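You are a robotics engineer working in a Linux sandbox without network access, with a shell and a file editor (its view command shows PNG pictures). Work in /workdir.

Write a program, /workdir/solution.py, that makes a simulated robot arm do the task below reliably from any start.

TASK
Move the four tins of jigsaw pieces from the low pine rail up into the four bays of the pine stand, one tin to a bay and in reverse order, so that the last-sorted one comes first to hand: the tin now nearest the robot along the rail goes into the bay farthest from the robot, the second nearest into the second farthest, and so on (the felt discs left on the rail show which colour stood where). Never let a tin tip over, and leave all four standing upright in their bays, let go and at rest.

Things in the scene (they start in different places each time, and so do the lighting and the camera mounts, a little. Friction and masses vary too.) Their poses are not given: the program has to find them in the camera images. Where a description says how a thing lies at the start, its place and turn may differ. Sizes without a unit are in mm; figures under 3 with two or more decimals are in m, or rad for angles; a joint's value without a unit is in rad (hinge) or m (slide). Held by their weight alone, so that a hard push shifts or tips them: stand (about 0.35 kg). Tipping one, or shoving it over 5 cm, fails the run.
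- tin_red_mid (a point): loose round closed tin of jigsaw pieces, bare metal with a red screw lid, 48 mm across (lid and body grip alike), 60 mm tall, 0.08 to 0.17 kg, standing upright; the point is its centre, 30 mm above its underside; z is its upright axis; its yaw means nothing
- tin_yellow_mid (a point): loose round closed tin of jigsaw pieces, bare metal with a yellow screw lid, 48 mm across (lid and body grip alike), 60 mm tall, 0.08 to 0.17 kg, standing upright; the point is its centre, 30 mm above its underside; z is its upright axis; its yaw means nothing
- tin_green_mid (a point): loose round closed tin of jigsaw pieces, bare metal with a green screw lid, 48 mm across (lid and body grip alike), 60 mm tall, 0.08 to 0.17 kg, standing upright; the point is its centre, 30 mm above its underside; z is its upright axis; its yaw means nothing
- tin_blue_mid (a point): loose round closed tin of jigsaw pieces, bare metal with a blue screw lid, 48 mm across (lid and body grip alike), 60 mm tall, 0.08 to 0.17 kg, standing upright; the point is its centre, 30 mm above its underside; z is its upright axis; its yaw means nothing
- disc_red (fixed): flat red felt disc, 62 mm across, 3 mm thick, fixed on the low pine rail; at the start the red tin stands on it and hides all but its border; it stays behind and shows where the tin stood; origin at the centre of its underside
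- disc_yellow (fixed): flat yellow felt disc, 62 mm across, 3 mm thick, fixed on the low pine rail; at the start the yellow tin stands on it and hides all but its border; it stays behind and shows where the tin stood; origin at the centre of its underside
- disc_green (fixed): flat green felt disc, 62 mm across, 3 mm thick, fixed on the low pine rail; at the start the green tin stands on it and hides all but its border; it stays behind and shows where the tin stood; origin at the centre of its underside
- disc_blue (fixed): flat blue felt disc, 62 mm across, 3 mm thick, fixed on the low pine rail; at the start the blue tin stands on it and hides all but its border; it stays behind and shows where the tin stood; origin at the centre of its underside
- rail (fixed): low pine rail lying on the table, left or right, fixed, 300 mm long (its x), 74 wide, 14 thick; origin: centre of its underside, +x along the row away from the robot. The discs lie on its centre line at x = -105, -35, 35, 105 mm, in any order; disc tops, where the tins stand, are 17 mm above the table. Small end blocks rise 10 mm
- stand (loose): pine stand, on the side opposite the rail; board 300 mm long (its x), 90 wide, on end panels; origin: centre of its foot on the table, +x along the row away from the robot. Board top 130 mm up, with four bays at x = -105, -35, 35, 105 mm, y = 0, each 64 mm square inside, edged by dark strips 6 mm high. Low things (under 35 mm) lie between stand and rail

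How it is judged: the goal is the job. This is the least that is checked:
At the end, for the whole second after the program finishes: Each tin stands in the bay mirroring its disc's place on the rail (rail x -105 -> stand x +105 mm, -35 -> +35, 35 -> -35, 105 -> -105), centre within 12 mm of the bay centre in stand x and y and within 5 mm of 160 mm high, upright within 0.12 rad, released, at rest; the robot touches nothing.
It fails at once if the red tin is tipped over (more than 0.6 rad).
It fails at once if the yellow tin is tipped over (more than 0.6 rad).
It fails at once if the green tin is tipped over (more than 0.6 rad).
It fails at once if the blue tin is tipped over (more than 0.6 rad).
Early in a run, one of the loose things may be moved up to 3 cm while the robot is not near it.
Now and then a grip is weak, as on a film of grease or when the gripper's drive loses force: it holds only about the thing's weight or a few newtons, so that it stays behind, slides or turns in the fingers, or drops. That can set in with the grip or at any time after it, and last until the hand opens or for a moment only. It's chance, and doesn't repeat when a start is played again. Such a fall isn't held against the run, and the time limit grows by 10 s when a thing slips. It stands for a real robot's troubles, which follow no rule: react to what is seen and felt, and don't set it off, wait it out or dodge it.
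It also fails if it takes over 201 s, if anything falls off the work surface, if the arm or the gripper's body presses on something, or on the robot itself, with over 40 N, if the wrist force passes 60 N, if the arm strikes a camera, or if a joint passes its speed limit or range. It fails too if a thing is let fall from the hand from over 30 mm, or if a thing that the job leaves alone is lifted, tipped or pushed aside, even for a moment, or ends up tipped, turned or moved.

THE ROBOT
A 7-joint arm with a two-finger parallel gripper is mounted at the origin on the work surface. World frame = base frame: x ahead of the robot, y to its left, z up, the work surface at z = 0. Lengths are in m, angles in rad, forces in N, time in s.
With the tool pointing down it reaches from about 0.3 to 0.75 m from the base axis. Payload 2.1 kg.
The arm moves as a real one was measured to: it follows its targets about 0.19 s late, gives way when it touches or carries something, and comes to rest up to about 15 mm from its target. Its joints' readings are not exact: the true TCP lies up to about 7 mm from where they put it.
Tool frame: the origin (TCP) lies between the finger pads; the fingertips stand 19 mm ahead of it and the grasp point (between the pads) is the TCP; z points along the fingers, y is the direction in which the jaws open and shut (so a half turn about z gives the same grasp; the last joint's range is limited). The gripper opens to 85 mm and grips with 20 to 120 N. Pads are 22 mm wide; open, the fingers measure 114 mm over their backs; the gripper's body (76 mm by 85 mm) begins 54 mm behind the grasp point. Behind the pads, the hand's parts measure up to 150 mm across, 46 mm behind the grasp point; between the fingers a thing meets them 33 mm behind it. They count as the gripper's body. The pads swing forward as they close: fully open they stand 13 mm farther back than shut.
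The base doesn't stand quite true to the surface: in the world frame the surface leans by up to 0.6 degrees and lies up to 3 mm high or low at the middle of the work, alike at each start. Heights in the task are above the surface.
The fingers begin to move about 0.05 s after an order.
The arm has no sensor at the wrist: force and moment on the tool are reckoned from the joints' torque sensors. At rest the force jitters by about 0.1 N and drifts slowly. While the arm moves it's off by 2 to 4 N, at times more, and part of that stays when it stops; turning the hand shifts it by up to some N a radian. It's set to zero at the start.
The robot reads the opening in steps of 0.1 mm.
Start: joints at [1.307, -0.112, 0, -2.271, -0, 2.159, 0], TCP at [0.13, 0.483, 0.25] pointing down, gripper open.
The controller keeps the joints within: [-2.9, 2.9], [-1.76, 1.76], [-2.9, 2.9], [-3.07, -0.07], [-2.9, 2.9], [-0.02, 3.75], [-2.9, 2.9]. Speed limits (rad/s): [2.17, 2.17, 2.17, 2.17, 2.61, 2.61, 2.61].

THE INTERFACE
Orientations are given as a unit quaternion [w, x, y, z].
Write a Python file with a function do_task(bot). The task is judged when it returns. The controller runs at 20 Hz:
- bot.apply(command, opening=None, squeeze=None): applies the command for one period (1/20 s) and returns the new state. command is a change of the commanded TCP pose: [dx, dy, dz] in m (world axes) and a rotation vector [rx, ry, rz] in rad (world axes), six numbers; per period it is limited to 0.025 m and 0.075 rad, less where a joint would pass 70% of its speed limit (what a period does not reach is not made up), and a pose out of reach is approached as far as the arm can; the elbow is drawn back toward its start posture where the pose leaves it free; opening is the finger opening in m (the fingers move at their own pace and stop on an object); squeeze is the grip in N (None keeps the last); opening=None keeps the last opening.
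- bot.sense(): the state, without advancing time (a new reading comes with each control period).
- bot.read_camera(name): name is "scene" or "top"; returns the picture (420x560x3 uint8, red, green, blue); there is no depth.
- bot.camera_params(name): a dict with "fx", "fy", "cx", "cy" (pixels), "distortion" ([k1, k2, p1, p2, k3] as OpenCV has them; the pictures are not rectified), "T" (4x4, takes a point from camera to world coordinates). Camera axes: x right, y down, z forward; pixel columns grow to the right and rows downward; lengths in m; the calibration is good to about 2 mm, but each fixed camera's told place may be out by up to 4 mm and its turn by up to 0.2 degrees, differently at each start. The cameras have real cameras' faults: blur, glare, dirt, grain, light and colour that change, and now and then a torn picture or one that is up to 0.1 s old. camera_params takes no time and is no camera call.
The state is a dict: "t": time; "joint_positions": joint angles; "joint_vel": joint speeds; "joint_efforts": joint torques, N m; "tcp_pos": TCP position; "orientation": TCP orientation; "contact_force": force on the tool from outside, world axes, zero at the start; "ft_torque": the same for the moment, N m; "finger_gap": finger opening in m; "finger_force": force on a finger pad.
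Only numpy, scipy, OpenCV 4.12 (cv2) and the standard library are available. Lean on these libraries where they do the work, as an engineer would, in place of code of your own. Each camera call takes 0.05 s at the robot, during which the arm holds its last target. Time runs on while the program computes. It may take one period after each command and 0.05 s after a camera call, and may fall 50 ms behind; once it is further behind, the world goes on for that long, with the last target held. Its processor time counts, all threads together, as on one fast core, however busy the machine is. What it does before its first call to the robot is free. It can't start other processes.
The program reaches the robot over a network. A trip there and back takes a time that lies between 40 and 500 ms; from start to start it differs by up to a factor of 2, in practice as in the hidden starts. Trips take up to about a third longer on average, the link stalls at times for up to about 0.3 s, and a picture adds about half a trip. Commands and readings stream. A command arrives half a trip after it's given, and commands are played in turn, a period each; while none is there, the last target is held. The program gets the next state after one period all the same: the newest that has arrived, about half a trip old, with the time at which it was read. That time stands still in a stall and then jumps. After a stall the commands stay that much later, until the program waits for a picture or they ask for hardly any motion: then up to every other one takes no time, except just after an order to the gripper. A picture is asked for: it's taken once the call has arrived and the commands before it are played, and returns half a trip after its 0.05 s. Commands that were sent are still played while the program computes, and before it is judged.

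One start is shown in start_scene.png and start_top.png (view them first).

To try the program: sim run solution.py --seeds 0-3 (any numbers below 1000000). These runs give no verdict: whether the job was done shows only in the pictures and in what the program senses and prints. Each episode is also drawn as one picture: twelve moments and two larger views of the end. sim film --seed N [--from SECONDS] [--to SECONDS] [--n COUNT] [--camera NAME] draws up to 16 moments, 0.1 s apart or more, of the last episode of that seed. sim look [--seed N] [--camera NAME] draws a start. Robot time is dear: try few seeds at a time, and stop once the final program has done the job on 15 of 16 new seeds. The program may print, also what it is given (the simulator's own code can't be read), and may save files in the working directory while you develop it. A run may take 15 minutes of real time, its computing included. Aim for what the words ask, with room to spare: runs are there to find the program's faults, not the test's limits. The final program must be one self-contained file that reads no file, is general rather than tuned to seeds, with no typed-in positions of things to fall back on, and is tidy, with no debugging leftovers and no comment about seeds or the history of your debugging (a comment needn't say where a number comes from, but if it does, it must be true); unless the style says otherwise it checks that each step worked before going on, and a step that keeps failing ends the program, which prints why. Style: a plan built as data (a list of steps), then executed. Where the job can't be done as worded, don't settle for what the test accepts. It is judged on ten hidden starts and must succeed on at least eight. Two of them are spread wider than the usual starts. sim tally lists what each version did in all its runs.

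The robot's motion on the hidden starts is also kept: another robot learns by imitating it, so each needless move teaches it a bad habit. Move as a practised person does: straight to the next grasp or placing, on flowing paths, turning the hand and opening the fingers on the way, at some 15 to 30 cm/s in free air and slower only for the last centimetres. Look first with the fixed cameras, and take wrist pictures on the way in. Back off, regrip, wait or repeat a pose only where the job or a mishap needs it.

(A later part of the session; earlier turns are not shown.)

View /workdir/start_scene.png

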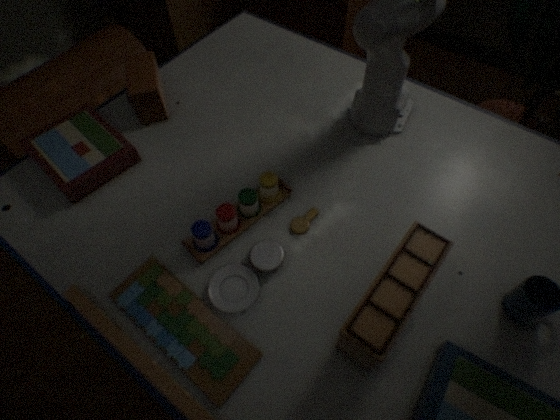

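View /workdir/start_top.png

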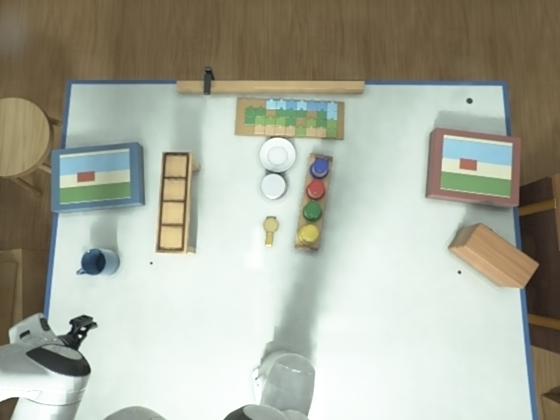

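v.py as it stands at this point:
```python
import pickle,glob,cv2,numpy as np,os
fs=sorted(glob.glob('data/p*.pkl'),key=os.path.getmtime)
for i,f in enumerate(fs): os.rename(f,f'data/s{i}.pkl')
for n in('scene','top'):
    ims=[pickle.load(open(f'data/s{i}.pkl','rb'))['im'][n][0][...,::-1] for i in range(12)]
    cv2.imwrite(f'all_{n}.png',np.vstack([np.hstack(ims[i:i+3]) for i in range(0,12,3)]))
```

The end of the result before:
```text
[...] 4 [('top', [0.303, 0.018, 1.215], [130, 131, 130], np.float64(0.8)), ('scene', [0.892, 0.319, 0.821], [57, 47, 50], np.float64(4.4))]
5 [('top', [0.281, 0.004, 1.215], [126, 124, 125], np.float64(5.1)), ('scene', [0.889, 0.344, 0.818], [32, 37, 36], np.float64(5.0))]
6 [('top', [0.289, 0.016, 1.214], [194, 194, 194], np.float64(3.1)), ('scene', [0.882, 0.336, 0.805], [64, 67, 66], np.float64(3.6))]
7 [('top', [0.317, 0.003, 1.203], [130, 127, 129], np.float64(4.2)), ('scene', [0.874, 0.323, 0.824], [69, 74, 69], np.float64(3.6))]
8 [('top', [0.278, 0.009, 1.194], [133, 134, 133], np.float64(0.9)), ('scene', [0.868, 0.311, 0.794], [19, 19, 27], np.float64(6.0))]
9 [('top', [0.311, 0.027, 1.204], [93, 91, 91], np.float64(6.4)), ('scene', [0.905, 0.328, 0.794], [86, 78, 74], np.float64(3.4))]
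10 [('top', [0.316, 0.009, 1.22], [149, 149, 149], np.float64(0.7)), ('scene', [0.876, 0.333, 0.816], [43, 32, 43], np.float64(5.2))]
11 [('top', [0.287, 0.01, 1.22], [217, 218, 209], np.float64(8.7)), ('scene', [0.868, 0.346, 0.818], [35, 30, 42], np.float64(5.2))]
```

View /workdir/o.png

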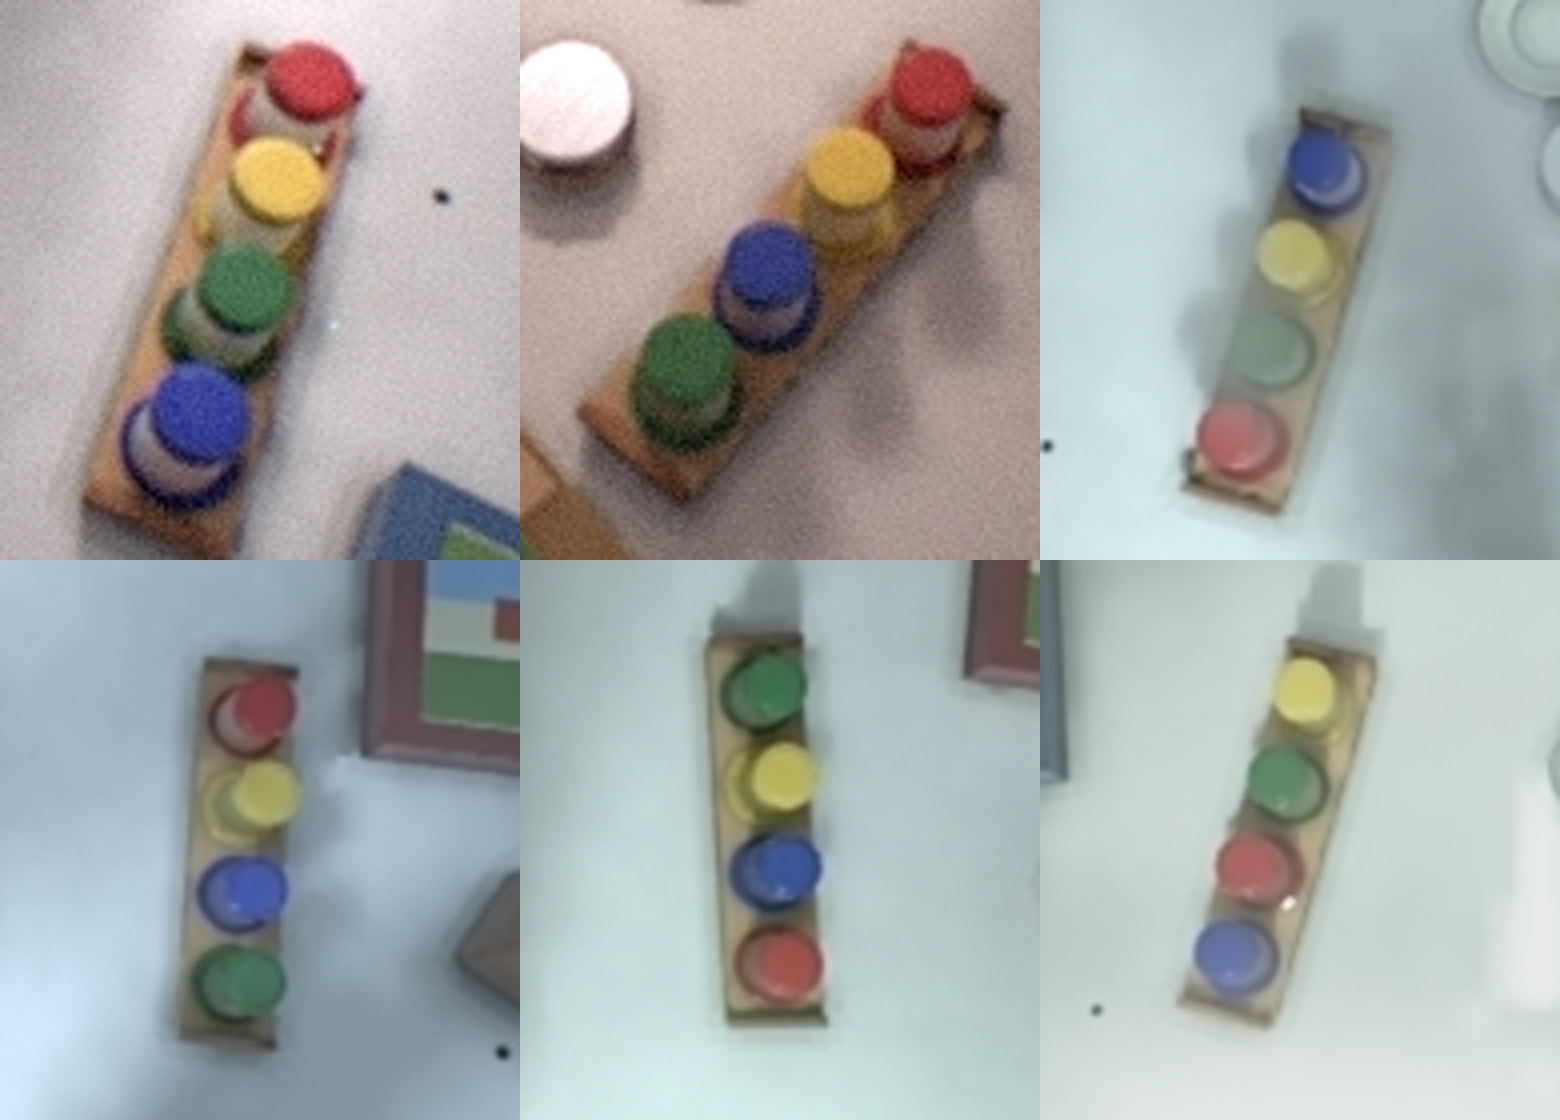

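```bash
cd /workdir; cat > vis.py <<'E'
import itertools
from dataclasses import dataclass

import cv2
import numpy as np
from scipy.optimize import minimize
from scipy.spatial.transform import Rotation, Slerp

cv2.setNumThreads(1)

# ---------------------------------------------------------------- the things (m)
COLOURS = ("red", "yellow", "green", "blue")
SLOTS = np.array([-0.105, -0.035, 0.035, 0.105])    # along the rail, and along the stand
TIN_RADIUS, TIN_HEIGHT, LID_BAND = 0.024, 0.060, 0.010
DISC_TOP, BOARD_TOP, STRIP_HEIGHT, BAY_HALF = 0.017, 0.130, 0.006, 0.032
GRID_LEVEL = BOARD_TOP + STRIP_HEIGHT / 2
WORK_CENTRE, WORK_SIZE = np.array([0.50, 0.0]), (0.70, 1.10)


def turn2(yaw):
    c, s = np.cos(yaw), np.sin(yaw)
    return np.array([[c, -s], [s, c]])


@dataclass
class Row:
    """Pose on the table of the rail or of the stand."""
    xy: np.ndarray
    yaw: float

    def to_world(self, local):
        return np.asarray(local) @ turn2(self.yaw).T + self.xy

    def to_local(self, world):
        return (np.asarray(world) - self.xy) @ turn2(self.yaw)

    def slot(self, index):
        return self.to_world([SLOTS[index], 0.0])


# ---------------------------------------------------------------- seeing
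class View:
    """A white-balanced picture that can be sampled at world points."""

    def __init__(self, picture, params):
        self.params = params
        self.eye = np.asarray(params["T"])[:3, 3]
        self.to_camera = np.linalg.inv(params["T"])
        self.image = cv2.GaussianBlur(np.asarray(picture, np.float32), (0, 0), 0.6)
        table = self.plane(WORK_CENTRE, (0.5, 0.9), 0.0, 0.02)[0].reshape(-1, 3)
        self.image /= np.maximum(np.median(table, axis=0), 1.0)

    def pixels(self, xy, z):
        p, m = self.params, self.to_camera
        cam = [m[i, 0] * xy[..., 0] + m[i, 1] * xy[..., 1] + (m[i, 2] * z + m[i, 3]) for i in range(3)]
        x, y = cam[0] / cam[2], cam[1] / cam[2]
        k1, k2, p1, p2, k3 = p["distortion"]
        r2 = x * x + y * y
        gain = 1 + r2 * (k1 + r2 * (k2 + r2 * k3))
        u = p["fx"] * (x * gain + 2 * p1 * x * y + p2 * (r2 + 2 * x * x)) + p["cx"]
        v = p["fy"] * (y * gain + 2 * p2 * x * y + p1 * (r2 + 2 * y * y)) + p["cy"]
        return u.astype(np.float32), v.astype(np.float32)

    def plane(self, centre, size, z, step):
        """The picture as it falls on a level rectangle, and the xy of each sample."""
        xy = grid(size, step) + centre
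        return cv2.remap(self.image, *self.pixels(xy, z), cv2.INTER_LINEAR, borderMode=cv2.BORDER_REPLICATE), xy

    def slant(self, xy, z):
        """Sideways run of the line of sight through a point, per metre of rise."""
        return (self.eye[:2] - xy) / (self.eye[2] - z)


def grid(size, step):
    axes = [np.arange(-round(s / 2 / step), round(s / 2 / step) + 1) * step for s in size]
    return np.dstack(np.meshgrid(*axes, indexing="ij"))


def correlate(image, kernel):
    return cv2.filter2D(image, -1, kernel.astype(np.float32), borderType=cv2.BORDER_REPLICATE)


def contrast_kernel(inside, outside):
    return inside / inside.sum() - outside / outside.sum()


def peak(score):
    return np.unravel_index(np.argmax(score), score.shape)


def tint(image, colour):
    """How strongly each pixel shows a lid colour; about zero on pine and on grey."""
    r, g, b = cv2.split(image)
    excess = {"red": r - g - 1.2 * np.abs(g - b),
              "yellow": g - b - 1.2 * np.abs(r - g),
              "green": g - np.maximum(r, b),
              "blue": b - np.maximum(r, g)}[colour]
    return np.clip(excess / (np.maximum(np.maximum(r, g), b) + 0.15), 0, 0.35)


def lid_blobs(image, colour, step):
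    """Response of each place to a lid-sized patch of the colour."""
    radius = np.linalg.norm(grid((0.11, 0.11), step), axis=2)
    kernel = contrast_kernel(radius < TIN_RADIUS - 0.002, (radius > 0.038) & (radius < 0.052))
    return correlate(tint(image, colour), kernel)


def find_row_of_tins(view):
    """The rail's pose, the lid colours from near to far, and the weakest lid's response."""
    step = 0.004
    image, xy = view.plane(WORK_CENTRE, WORK_SIZE, DISC_TOP + TIN_HEIGHT, step)
    blobs = [np.sqrt(np.maximum(lid_blobs(image, c, step), 0)) for c in COLOURS]
    slack = cv2.getStructuringElement(cv2.MORPH_ELLIPSE, (15, 15))
    maps = [0.5 * (b + cv2.dilate(b, slack)) for b in blobs]      # a tin may stand off its disc
    pad = 30
    padded = [np.pad(m, pad) for m in maps]
    rows, cols = maps[0].shape
    best = (-1.0,)
    for yaw in np.radians(np.arange(-48, 49, 4)):
        shifts = np.rint(np.outer(SLOTS, [np.cos(yaw), np.sin(yaw)]) / step).astype(int) + pad
        at = [[m[i:i + rows, j:j + cols] for i, j in shifts] for m in padded]
        for order in itertools.permutations(range(4)):
            a, b, c, d = (at[colour][slot] for slot, colour in enumerate(order))
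            score = a * b * c * d
            index = peak(score)
            if score[index] > best[0]:
                best = (score[index], Row(xy[index], yaw), [COLOURS[k] for k in order])
    return best[1], best[2], best[0] ** 0.5


def find_lid(view, colour, near, z, reach):
    """Centre of a lid whose top is at height z within reach of a place, and the fit's quality (0..1)."""
    step = 0.002
    image, xy = view.plane(near, (2 * reach + 0.11,) * 2, z, step)
    blobs = lid_blobs(cv2.GaussianBlur(image, (0, 0), 1.0), colour, step)
    blobs[np.linalg.norm(xy - near, axis=2) > reach] = -1
    rough, strength = xy[peak(blobs)], blobs.max()

    step = 0.001
    image, xy = view.plane(rough, (0.11, 0.11), z, step)
    image = cv2.GaussianBlur(image, (0, 0), 1.0)
    away = np.linalg.norm(xy - rough, axis=2)
    core = image[away < 0.013]
    paint = np.median(core, axis=0)
    unlike = np.linalg.norm(image - paint, axis=2)
    grain = np.median(np.linalg.norm(core - paint, axis=1))
    unlike = np.tanh(unlike / (0.3 * np.linalg.norm(paint) + 2 * grain + 1e-3))
    # The lid's side shows toward the camera and may look like its top or not, so it has no say.
    offsets = grid((0.09, 0.09), step)
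    top = np.linalg.norm(offsets, axis=2)
    band = view.slant(rough, z) * LID_BAND
    hull = np.min([np.linalg.norm(offsets - k * band, axis=2) for k in (0, 0.5, 1)], axis=0)
    kernel = contrast_kernel((hull > TIN_RADIUS) & (hull < TIN_RADIUS + 0.005),
                             (top < TIN_RADIUS) & (top > TIN_RADIUS - 0.005))
    score = correlate(unlike, kernel)
    score[away > 0.016] = -1
    weight = np.maximum(score - (score.max() - 0.02), 0)
    return np.tensordot(weight, xy, 2) / weight.sum(), score.max(), strength


def bay_edge_points():
    """Pairs of stand-frame points that straddle the bays' inner edges: (floor, strip)."""
    along = np.linspace(-0.026, 0.026, 11)
    floor, strip = [], []
    for x in SLOTS:
        for normal in np.array([[1, 0], [-1, 0], [0, 1], [0, -1]]):
            edge = np.array([x, 0]) + BAY_HALF * normal + np.outer(along, normal[::-1])
            floor.append(edge - 0.003 * normal)
            strip.append(edge + 0.003 * normal)
    return np.array([np.vstack(floor), np.vstack(strip)])


def search_stand(view, centre, size, yaws):
    """Rough pose of the stand: pine floors inside a ladder of dark strips."""
    step = 0.003
    image, xy = view.plane(centre, size, GRID_LEVEL, step)
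    level = np.log(image[..., 0] + 0.1)
    dark = np.minimum(cv2.morphologyEx(level, cv2.MORPH_BLACKHAT, np.ones((5, 5), np.uint8)), 0.4)
    pine = np.clip((image[..., 0] - image[..., 2]) / (image[..., 0] + 0.1), 0, 0.25)
    offsets = grid((0.31, 0.31), step)
    best = (-np.inf,)
    for yaw in yaws:
        local = offsets @ turn2(yaw)
        square = np.maximum(np.abs(local[..., :1] - SLOTS).min(axis=2), np.abs(local[..., 1]))
        floors = square < BAY_HALF - 0.004
        strips = np.abs(square - BAY_HALF - 0.003) < 0.003
        score = correlate(dark, contrast_kernel(strips, floors)) * correlate(pine, floors / floors.sum())
        index = peak(score)
        if score[index] > best[0]:
            best = (score[index], Row(xy[index], yaw))
    return best[1]


def fit_stand(view, guess, hidden=()):
    """Exact pose of the stand from a rough one, and the fit's quality (0..1).

    `hidden` lists (xy, height of top) of tins that cover part of the grid."""
    points = bay_edge_points()
    world = guess.to_world(points[0])
    seen = np.ones(len(world), bool)
    for xy, top in hidden:
        for z in np.arange(top - TIN_HEIGHT, top + 0.001, 0.01):
            sight = world + view.slant(world, GRID_LEVEL) * (z - GRID_LEVEL)
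            seen &= np.linalg.norm(sight - xy, axis=1) > TIN_RADIUS + 0.003
    points = points[:, seen]
    level = np.log(view.image[..., 0] + 0.1)

    def pose(v):
        return Row(guess.xy + v[:2] * 1e-3, guess.yaw + v[2] * 1e-2)

    def cost(v):
        floor, strip = cv2.remap(level, *view.pixels(pose(v).to_world(points), GRID_LEVEL), cv2.INTER_CUBIC)
        return -np.tanh((floor - strip) / 0.6).mean()

    starts = grid((8, 8), 2).reshape(-1, 2)
    start = min((np.append(s, 0.0) for s in starts), key=cost)
    fit = minimize(cost, start, method="Nelder-Mead",
                   options={"initial_simplex": start + np.vstack([np.zeros(3), 1.5 * np.eye(3)]),
                            "xatol": 0.1, "fatol": 1e-3})
    return pose(fit.x), -fit.fun
E
cat > t1.py <<'E'
from vis import *
import pickle,time
np.set_printoptions(precision=1,suppress=True,linewidth=200)
for i in range(12):
    d=pickle.load(open(f'data/s{i}.pkl','rb'))
    t=time.process_time()
    v=View(d['im']['top'][0],d['p']['top']);w=View(d['im']['scene'][0],d['p']['scene'])
    rail,order,q=find_row_of_tins(v);t1=time.process_time()
    st,sq=fit_stand(v,search_stand(v,WORK_CENTRE,WORK_SIZE,np.radians(np.arange(-45,46,3))));t2=time.process_time()
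    s2,sq2=fit_stand(w,search_stand(w,st.xy,(.36,.26),[st.yaw]))
    print(i,order,'rail',rail.xy*1e3,round(np.degrees(rail.yaw)),round(q,2),'stand',st.xy*1e3,round(np.degrees(st.yaw),1),round(sq,2),'scene-top',(s2.xy-st.xy)*1e3,round(np.degrees(s2.yaw-st.yaw),1),round(sq2,2),'t',round(t1-t,2),round(t2-t1,2))
    L=[]
    for k,c in enumerate(order):
        a,qa,sa=find_lid(v,c,rail.slot(k),.077,.04);b,qb,sb=find_lid(w,c,a,.077,.02);L.append(a)
        print('    ',c,a*1e3,(b-a)*1e3,'%.2f %.2f | %.2f %.2f'%(qa,sa,qb,sb))
    print('    gaps',np.linalg.norm(np.diff(L,axis=0),axis=1)*1e3)
E
python3 t1.py
```

```text
0 ['red', 'green', 'yellow', 'blue'] rail [436. 232.] -16 0.17 stand [ 450.6 -158.1] 7.3 0.58 scene-top [-12.3  -5.3] 0.2 0.69 t 0.09 0.32
     red [338.4 264.9] [-15.2  -2.1] 0.20 0.31 | 0.27 0.33
     green [400.  238.2] [-13.    2.8] 0.12 0.06 | 0.29 0.19
     yellow [470.4 223.8] [-10.2  -2.8] 0.29 0.14 | 0.38 0.18
     blue [541.1 206.5] [-5.  -1.7] 0.26 0.31 | 0.33 0.33
    gaps [67.2 71.8 72.8]
1 ['yellow', 'red', 'blue', 'green'] rail [ 476. -324.] 16 0.26 stand [491.4 136.5] -3.1 0.52 scene-top [ 4.  -5.2] 0.0 0.76 t 0.07 0.3
     yellow [ 377.7 -355.8] [ 3.1 -0.4] 0.35 0.21 | 0.28 0.32
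     red [ 444.5 -335.1] [ 4.7 -5.6] 0.22 0.33 | 0.35 0.34
     blue [ 512.3 -324. ] [ 4.4 -1.8] 0.26 0.32 | 0.40 0.34
     green [ 579.3 -299.9] [ 5.1 -1.7] 0.25 0.22 | 0.39 0.33
    gaps [70.  68.7 71.2]
2 ['green', 'blue', 'yellow', 'red'] rail [ 464. -336.] -8 0.24 stand [515.5 118.5] -14.8 0.57 scene-top [ 0.1 -0.4] 0.1 0.79 t 0.07 0.3
     green [ 360.6 -332. ] [ 4.7 -2.4] 0.26 0.18 | 0.39 0.32
     blue [ 430.7 -334.9] [ 2.7 -6. ] 0.24 0.32 | 0.40 0.35
     yellow [ 502.8 -349.5] [-1.4 -5.3] 0.33 0.18 | 0.27 0.30
     red [ 571.4 -353.9] [ 3.7 -1.1] 0.27 0.32 | 0.42 0.29
    gaps [70.2 73.6 68.7]
3 ['green', 'red', 'blue', 'yellow'] rail [536. 144.] -12 0.28 stand [ 563.9 -261.4] -14.3 0.55 scene-top [-6.9  4.8] 0.1 0.63 t 0.07 0.3
     green [433.2 168.8] [-6.4  3.2] 0.26 0.27 | 0.24 0.16
     red [503.  155.7] [-5.7  4.3] 0.29 0.34 | 0.33 0.29
     blue [569.7 133.7] [ 4.9 10.4] 0.25 0.34 | 0.29 0.34
     yellow [640.6 125.9] [-6.1  1.4] 0.42 0.22 | 0.42 0.29
    gaps [71.  70.3 71.3]
4 ['red', 'blue', 'yellow', 'green'] rail [ 424. -288.] 4 0.26 stand [425.3 130.6] -11.0 0.53 scene-top [-1.1  2.4] 0.1 0.59 t 0.07 0.31
     red [ 314.1 -293.6] [6.5 1.7] 0.25 0.33 | 0.26 0.32
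     blue [ 388.1 -294.9] [1.8 4.3] 0.28 0.32 | 0.31 0.32
     yellow [ 456.5 -294. ] [-5.1 -1. ] 0.42 0.19 | 0.33 0.26
     green [ 524.4 -286.5] [2.9 6.8] 0.32 0.22 | 0.31 0.20
    gaps [74.  68.4 68.4]
5 ['blue', 'green', 'yellow', 'red'] rail [540. 112.] -16 0.26 stand [ 526.7 -329.5] -10.6 0.52 scene-top [-0.6 -2.3] 0.6 0.73 t 0.07 0.3
     blue [436.8 136.4] [2.7 2.2] 0.27 0.35 | 0.25 0.33
     green [506.3 123.7] [5.4 5.8] 0.25 0.24 | 0.33 0.32
     yellow [578.5 106.3] [-1.4  1.3] 0.41 0.19 | 0.36 0.29
     red [642.5  91.7] [5.6 3.2] 0.23 0.33 | 0.32 0.28
    gaps [70.6 74.3 65.7]
6 ['red', 'green', 'blue', 'yellow'] rail [ 496. -144.] 8 0.27 stand [512.6 247.3] 13.3 0.57 scene-top [-7.9  1.2] 0.0 0.55 t 0.07 0.3
     red [ 396.6 -152.3] [-1.6 -6.4] 0.21 0.34 | 0.33 0.34
     green [ 463.2 -154.1] [-2.9  2.4] 0.26 0.22 | 0.35 0.32
     blue [ 530.  -139.4] [-3.8 -1.9] 0.24 0.33 | 0.33 0.34
     yellow [ 603.7 -130. ] [-7.8 -1.2] 0.43 0.22 | 0.38 0.29
    gaps [66.6 68.4 74.3]
7 ['red', 'yellow', 'blue', 'green'] rail [548. 180.] -4 0.29 stand [ 583.  -234.2] -5.3 0.54 scene-top [ 1.8 -0.3] -0.1 0.63 t 0.06 0.3
     red [444.9 183.6] [1.4 9.3] 0.21 0.34 | 0.26 0.31
     yellow [516.3 180.8] [2.9 1.6] 0.36 0.26 | 0.41 0.28
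     blue [588.3 181. ] [8.9 2.4] 0.25 0.34 | 0.30 0.33
     green [655.7 175.8] [7.  4.1] 0.25 0.24 | 0.31 0.25
    gaps [71.4 72.  67.6]
8 ['yellow', 'blue', 'red', 'green'] rail [ 532. -264.] -12 0.25 stand [555.7 167.9] 10.4 0.55 scene-top [0.2 1.5] -0.3 0.66 t 0.06 0.3
     yellow [ 429.6 -255.5] [-5.9 -1.5] 0.34 0.18 | 0.30 0.29
     blue [ 498.5 -263. ] [ 2.9 -1.6] 0.32 0.33 | 0.31 0.34
     red [ 569.9 -273.2] [0.2 4.3] 0.32 0.33 | 0.27 0.31
     green [ 634.  -282.2] [ 6.4 -0.7] 0.30 0.19 | 0.41 0.22
    gaps [69.3 72.1 64.7]
9 ['red', 'yellow', 'green', 'blue'] rail [456. 336.] 12 0.27 stand [ 493.5 -132.1] -4.3 0.58 scene-top [0.1 0.6] 0.3 0.7 t 0.07 0.31
     red [357.6 324.3] [5.3 3.9] 0.25 0.33 | 0.26 0.33
     yellow [424.  333.8] [1.4 1.9] 0.43 0.19 | 0.40 0.23
     green [490.4 344.8] [-1.5 -0.1] 0.32 0.24 | 0.26 0.21
     blue [562.5 355.6] [3.9 1.5] 0.33 0.33 | 0.32 0.33
    gaps [67.1 67.3 72.8]
10 ['blue', 'yellow', 'red', 'green'] rail [504. 140.] -12 0.28 stand [ 483.1 -295.6] 10.8 0.58 scene-top [-1.2  1.4] 0.1 0.76 t 0.07 0.31
     blue [402.1 162.3] [-3.8  2.4] 0.28 0.34 | 0.27 0.33
     yellow [470.3 149.3] [-1.1  2.1] 0.43 0.22 | 0.39 0.25
     red [535.2 135.4] [6.5 8. ] 0.25 0.34 | 0.31 0.30
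     green [608.5 123.6] [2.4 4.4] 0.25 0.23 | 0.30 0.29
    gaps [69.5 66.4 74.3]
11 ['blue', 'red', 'green', 'yellow'] rail [464. 272.] -16 0.2 stand [ 469.2 -132.7] -11.7 0.35 scene-top [ 0.3 -1.8] -0.3 0.68 t 0.07 0.3
     blue [365.  298.6] [-4.9  0.5] 0.25 0.23 | 0.27 0.33
     red [429.8 283.8] [-0.4  0.8] 0.29 0.31 | 0.33 0.29
     green [497.1 262.8] [6.9 2. ] 0.24 0.16 | 0.26 0.32
     yellow [564.7 245.7] [ 1.9 -2.1] 0.36 0.16 | 0.38 0.29
    gaps [66.4 70.4 69.7]
```

```bash
cd /workdir; cat > t2.py <<'E'
from vis import *
import pickle,sys
rows=[]
for i in (0,3,4,5,7,8,10,11):
    d=pickle.load(open(f'data/s{i}.pkl','rb'))
    v=View(d['im']['top'][0],d['p']['top']);w=View(d['im']['scene'][0],d['p']['scene'])
    rail,order,q=find_row_of_tins(v);r=[]
    for k,c in enumerate(order):
      for u in (v,w):
        a=find_lid(u,c,rail.slot(k),.077,.04)[0]
        im=u.plane(a,(.1,.1),.077,.0005)[0];im=(im*230/np.percentile(im,97)).clip(0,255).astype('uint8')[...,::-1].copy()
        for t in range(0,360,15): cv2.circle(im,(int(100.5+48*np.cos(np.radians(t))),int(100.5+48*np.sin(np.radians(t)))),1,(255,255,255),-1)
        r.append(im)
    rows.append(np.hstack(r))
cv2.imwrite('o.png',np.vstack(rows))
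E
python3 t2.py
```

View /workdir/o.png

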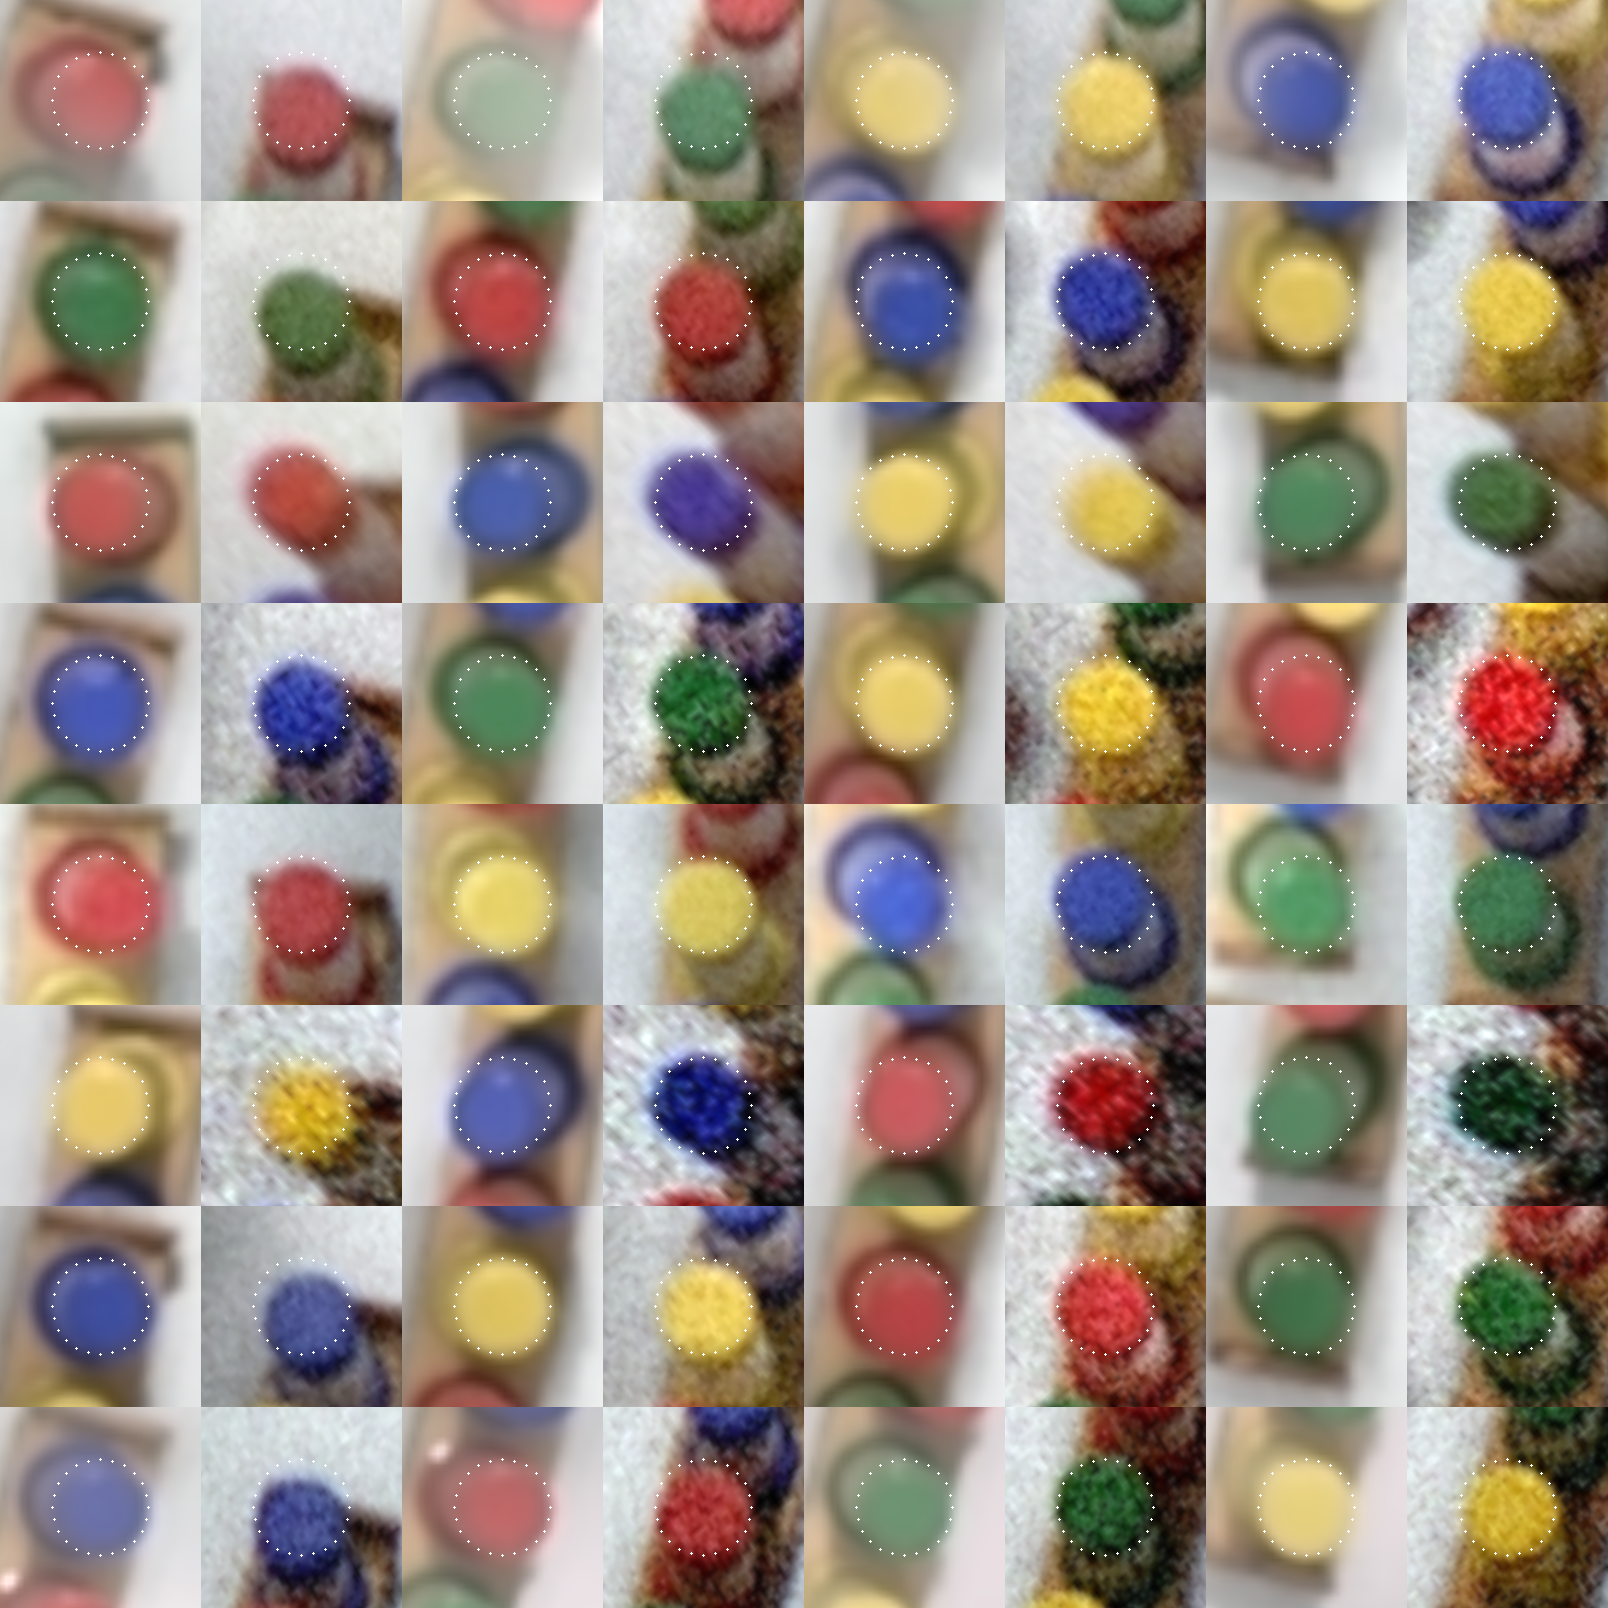

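```bash
cd /workdir; python3 - <<'E'
s=open('vis.py').read()
a=s.index('def find_lid');b=s.index('def bay_edge_points')
s=s[:a]+'''def spot_lid(view, colour, near, z, reach):
    """Rough centre of a lid whose top is at height z within reach of a place, and its response."""
    step = 0.002
    image, xy = view.plane(near, (2 * reach + 0.11,) * 2, z, step)
    blobs = lid_blobs(cv2.GaussianBlur(image, (0, 0), 1.0), colour, step)
    blobs[np.linalg.norm(xy - near, axis=2) > reach] = -1
    return xy[peak(blobs)], blobs.max()


def fit_lid(view, rough, z, on_disc=False):
    """Exact centre of a lid: where a drawing of the tin, painted by least squares, best matches the picture."""
    image, xy = view.plane(rough, (0.084, 0.084), z, 0.002)
    at = ((xy - rough) * 1e3).astype(np.float32) @ np.array([1, 1j], np.complex64)   # mm, as complex numbers
    inside = np.abs(at) < 41
    at, seen = at[inside], image[inside]
    slant = complex(*view.slant(rough, z))
    toward = slant / abs(slant)
    radius = TIN_RADIUS * 1e3
    sectors = np.linspace(0, 2 * np.pi, 12, endpoint=False)[:, None]
    backdrop = np.exp(10 * (np.cos(np.angle(at) - sectors) - 1)).astype(np.float32)

    def cover(distance):
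        return 0.5 - 0.5 * np.tanh(distance / 3.0)

    def cost(v):
        rel = (at - complex(v[0], v[1])) / toward
        lid, band, body = (cover(np.abs(rel - np.clip(rel.real, 0, abs(slant) * depth * 1e3)) - radius)
                           for depth in (0.0, LID_BAND, TIN_HEIGHT))
        side = body - band
        layers, filled, prior = [lid, band - lid, side, side * rel.imag / radius], body, 0.0
        if on_disc:
            disc = cover(np.abs(rel - abs(slant) * TIN_HEIGHT * 1e3 - complex(v[2], v[3])) - DISC_RADIUS * 1e3)
            filled = np.maximum(body, disc)
            layers.append(filled - body)
            prior = 0.004 * (v[2] ** 2 + v[3] ** 2)
        basis = np.vstack([layers, backdrop * (1 - filled)])
        paint = np.linalg.solve(basis @ basis.T + 0.02 * np.eye(len(basis), dtype=np.float32), basis @ seen)
        return np.log(np.mean((basis.T @ paint - seen) ** 2)) + prior

    count = 4 if on_disc else 2
    start = min((np.append(s, np.zeros(count - 2)) for s in grid((12, 12), 3).reshape(-1, 2)), key=cost)
    fit = minimize(cost, start, method="Nelder-Mead",
                   options={"initial_simplex": start + np.vstack([np.zeros(count), 2 * np.eye(count)]),
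                            "xatol": 0.2, "fatol": 2e-3})
    return rough + fit.x[:2] * 1e-3


def find_lid(view, colour, near, z, reach, on_disc=True):
    rough, strength = spot_lid(view, colour, near, z, reach)
    return fit_lid(view, rough, z, on_disc), 0, strength


'''+s[b:]
s=s.replace("DISC_TOP, BOARD_TOP, STRIP_HEIGHT, BAY_HALF = 0.017,","DISC_RADIUS, DISC_TOP = 0.031, 0.017\nBOARD_TOP, STRIP_HEIGHT, BAY_HALF =")
open('vis.py','w').write(s)
E
time python3 t1.py; python3 t2.py
```

View /workdir/o.png

```text
0 ['red', 'green', 'yellow', 'blue'] rail [436. 232.] -16 0.17 stand [ 450.6 -158.1] 7.3 0.58 scene-top [-12.3  -5.3] 0.2 0.69 t 0.07 0.3
     red [339.3 266.3] [-9.1 -2.5] 0.00 0.31 | 0.00 0.33
     green [405.5 246.7] [-12.3  -5. ] 0.00 0.06 | 0.00 0.19
     yellow [470.9 224.8] [-8.4 -2.4] 0.00 0.14 | 0.00 0.18
     blue [542.3 206.7] [-10.7  -3.6] 0.00 0.31 | 0.00 0.33
    gaps [69.  69.  73.6]
1 ['yellow', 'red', 'blue', 'green'] rail [ 476. -324.] 16 0.26 stand [491.4 136.5] -3.1 0.52 scene-top [ 4.  -5.2] 0.0 0.76 t 0.07 0.28
     yellow [ 376.9 -353.1] [ 5.1 -8.1] 0.00 0.21 | 0.00 0.32
     red [ 445.4 -339.9] [ 3.6 -4.7] 0.00 0.33 | 0.00 0.34
     blue [ 512.8 -324.3] [ 3.4 -5.4] 0.00 0.32 | 0.00 0.34
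     green [ 582.6 -303. ] [ 1.6 -3.3] 0.00 0.22 | 0.00 0.33
    gaps [69.7 69.2 73. ]
2 ['green', 'blue', 'yellow', 'red'] rail [ 464. -336.] -8 0.24 stand [515.5 118.5] -14.8 0.57 scene-top [ 0.1 -0.4] 0.1 0.79 t 0.06 0.29
     green [ 363.6 -333.7] [-0.7 -3.5] 0.00 0.18 | 0.00 0.32
     blue [ 432.1 -338.9] [ 0.5 -3.8] 0.00 0.32 | 0.00 0.35
     yellow [ 503.8 -350. ] [ 0.8 -4.9] 0.00 0.18 | 0.00 0.30
     red [ 574.1 -355.3] [-0.4 -2. ] 0.00 0.32 | 0.00 0.29
    gaps [68.7 72.5 70.5]
3 ['green', 'red', 'blue', 'yellow'] rail [536. 144.] -12 0.28 stand [ 563.9 -261.4] -14.3 0.55 scene-top [-6.9  4.8] 0.1 0.63 t 0.07 0.3
     green [442.1 172. ] [-6.9  1.4] 0.00 0.27 | 0.00 0.16
     red [506.1 158. ] [-4.8  0.9] 0.00 0.34 | 0.00 0.29
     blue [578.9 140.9] [-6.4  1.4] 0.00 0.34 | 0.00 0.34
     yellow [640.9 126.3] [-4.8  2.1] 0.00 0.22 | 0.00 0.29
    gaps [65.5 74.8 63.7]
4 ['red', 'blue', 'yellow', 'green'] rail [ 424. -288.] 4 0.26 stand [425.3 130.6] -11.0 0.53 scene-top [-1.1  2.4] 0.1 0.59 t 0.07 0.29
     red [ 315.8 -297. ] [1.4 2.8] 0.00 0.33 | 0.00 0.32
     blue [ 389.8 -296.9] [-1.6  2.8] 0.00 0.32 | 0.00 0.32
     yellow [ 455.8 -289.9] [-0.7 -2.3] 0.00 0.19 | 0.00 0.26
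     green [ 527.9 -289.2] [-2.7  4.2] 0.00 0.22 | 0.00 0.20
    gaps [74.  66.3 72.1]
5 ['blue', 'green', 'yellow', 'red'] rail [540. 112.] -16 0.26 stand [ 526.7 -329.5] -10.6 0.52 scene-top [-0.6 -2.3] 0.6 0.73 t 0.06 0.3
     blue [443.9 138.5] [-1.   0.7] 0.00 0.35 | 0.00 0.33
     green [512.4 126.6] [-2.4  0.5] 0.00 0.24 | 0.00 0.32
     yellow [579.2 106.4] [-0.2  2.3] 0.00 0.19 | 0.00 0.28
     red [651.2  91.6] [-2.3  0.9] 0.00 0.33 | 0.00 0.28
    gaps [69.6 69.8 73.4]
6 ['red', 'green', 'blue', 'yellow'] rail [ 496. -144.] 8 0.27 stand [512.6 247.3] 13.3 0.57 scene-top [-7.9  1.2] 0.0 0.55 t 0.06 0.29
     red [ 398.8 -163.2] [-5.9  1.9] 0.00 0.34 | 0.00 0.34
     green [ 466.  -156.5] [-6.4  2. ] 0.00 0.22 | 0.00 0.32
     blue [ 535.3 -143.3] [-8.   0.7] 0.00 0.33 | 0.00 0.34
     yellow [ 605.1 -130.3] [-7.6  0.8] 0.00 0.22 | 0.00 0.29
    gaps [67.5 70.5 71. ]
7 ['red', 'yellow', 'blue', 'green'] rail [548. 180.] -4 0.29 stand [ 583.  -234.2] -5.3 0.54 scene-top [ 1.8 -0.3] -0.1 0.63 t 0.06 0.29
     red [444.3 192.2] [4.3 0.6] 0.00 0.34 | 0.00 0.31
     yellow [518.5 182. ] [2.3 2.5] 0.00 0.26 | 0.00 0.28
     blue [589.2 180.9] [4.7 0.6] 0.00 0.34 | 0.00 0.33
     green [660.3 176.4] [1.7 0.9] 0.00 0.24 | 0.00 0.25
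    gaps [75.  70.7 71.3]
8 ['yellow', 'blue', 'red', 'green'] rail [ 532. -264.] -12 0.25 stand [555.7 167.9] 10.4 0.55 scene-top [0.2 1.5] -0.3 0.66 t 0.07 0.29
     yellow [ 432.5 -257.8] [-5.2  3.2] 0.00 0.18 | 0.00 0.29
     blue [ 501.7 -266.1] [-1.4 -0.1] 0.00 0.33 | 0.00 0.34
     red [ 570.4 -274.4] [-1.8  3.2] 0.00 0.33 | 0.00 0.31
     green [ 648. -289.] [-9.7  1.9] 0.00 0.19 | 0.00 0.22
    gaps [69.7 69.2 78.9]
9 ['red', 'yellow', 'green', 'blue'] rail [456. 336.] 12 0.27 stand [ 493.5 -132.1] -4.3 0.58 scene-top [0.1 0.6] 0.3 0.7 t 0.06 0.28
     red [354.2 324.4] [5.3 2.6] 0.00 0.33 | 0.00 0.33
     yellow [424.3 334.5] [3.5 1.2] 0.00 0.19 | 0.00 0.23
     green [493.3 347.6] [0.7 2.1] 0.00 0.24 | 0.00 0.21
     blue [566.  358.3] [ 0.7 -0. ] 0.00 0.33 | 0.00 0.33
    gaps [70.9 70.2 73.5]
10 ['blue', 'yellow', 'red', 'green'] rail [504. 140.] -12 0.28 stand [ 483.1 -295.6] 10.8 0.58 scene-top [-1.2  1.4] 0.1 0.76 t 0.06 0.29
     blue [404.7 167.2] [0.7 2. ] 0.00 0.34 | 0.00 0.33
     yellow [471.5 150.5] [-0.3  2.5] 0.00 0.22 | 0.00 0.25
     red [544.7 139.5] [-4.2  1.2] 0.00 0.34 | 0.00 0.30
     green [613. 124.] [-1.8  1.4] 0.00 0.23 | 0.00 0.29
    gaps [68.9 74.  70.1]
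11 ['blue', 'red', 'green', 'yellow'] rail [464. 272.] -16 0.2 stand [ 469.2 -132.7] -11.7 0.35 scene-top [ 0.3 -1.8] -0.3 0.68 t 0.06 0.29
     blue [366.6 299.8] [ 2.1 -0.9] 0.00 0.23 | 0.00 0.33
     red [431.4 285.1] [ 0.1 -0.5] 0.00 0.31 | 0.00 0.29
     green [499.6 263.7] [ 2.  -0.7] 0.00 0.16 | 0.00 0.32
     yellow [565.2 246.6] [ 3.5 -1.7] 0.00 0.16 | 0.00 0.29
    gaps [66.4 71.4 67.8]

real	0m6.623s
user	0m6.942s
sys	0m0.136s
```

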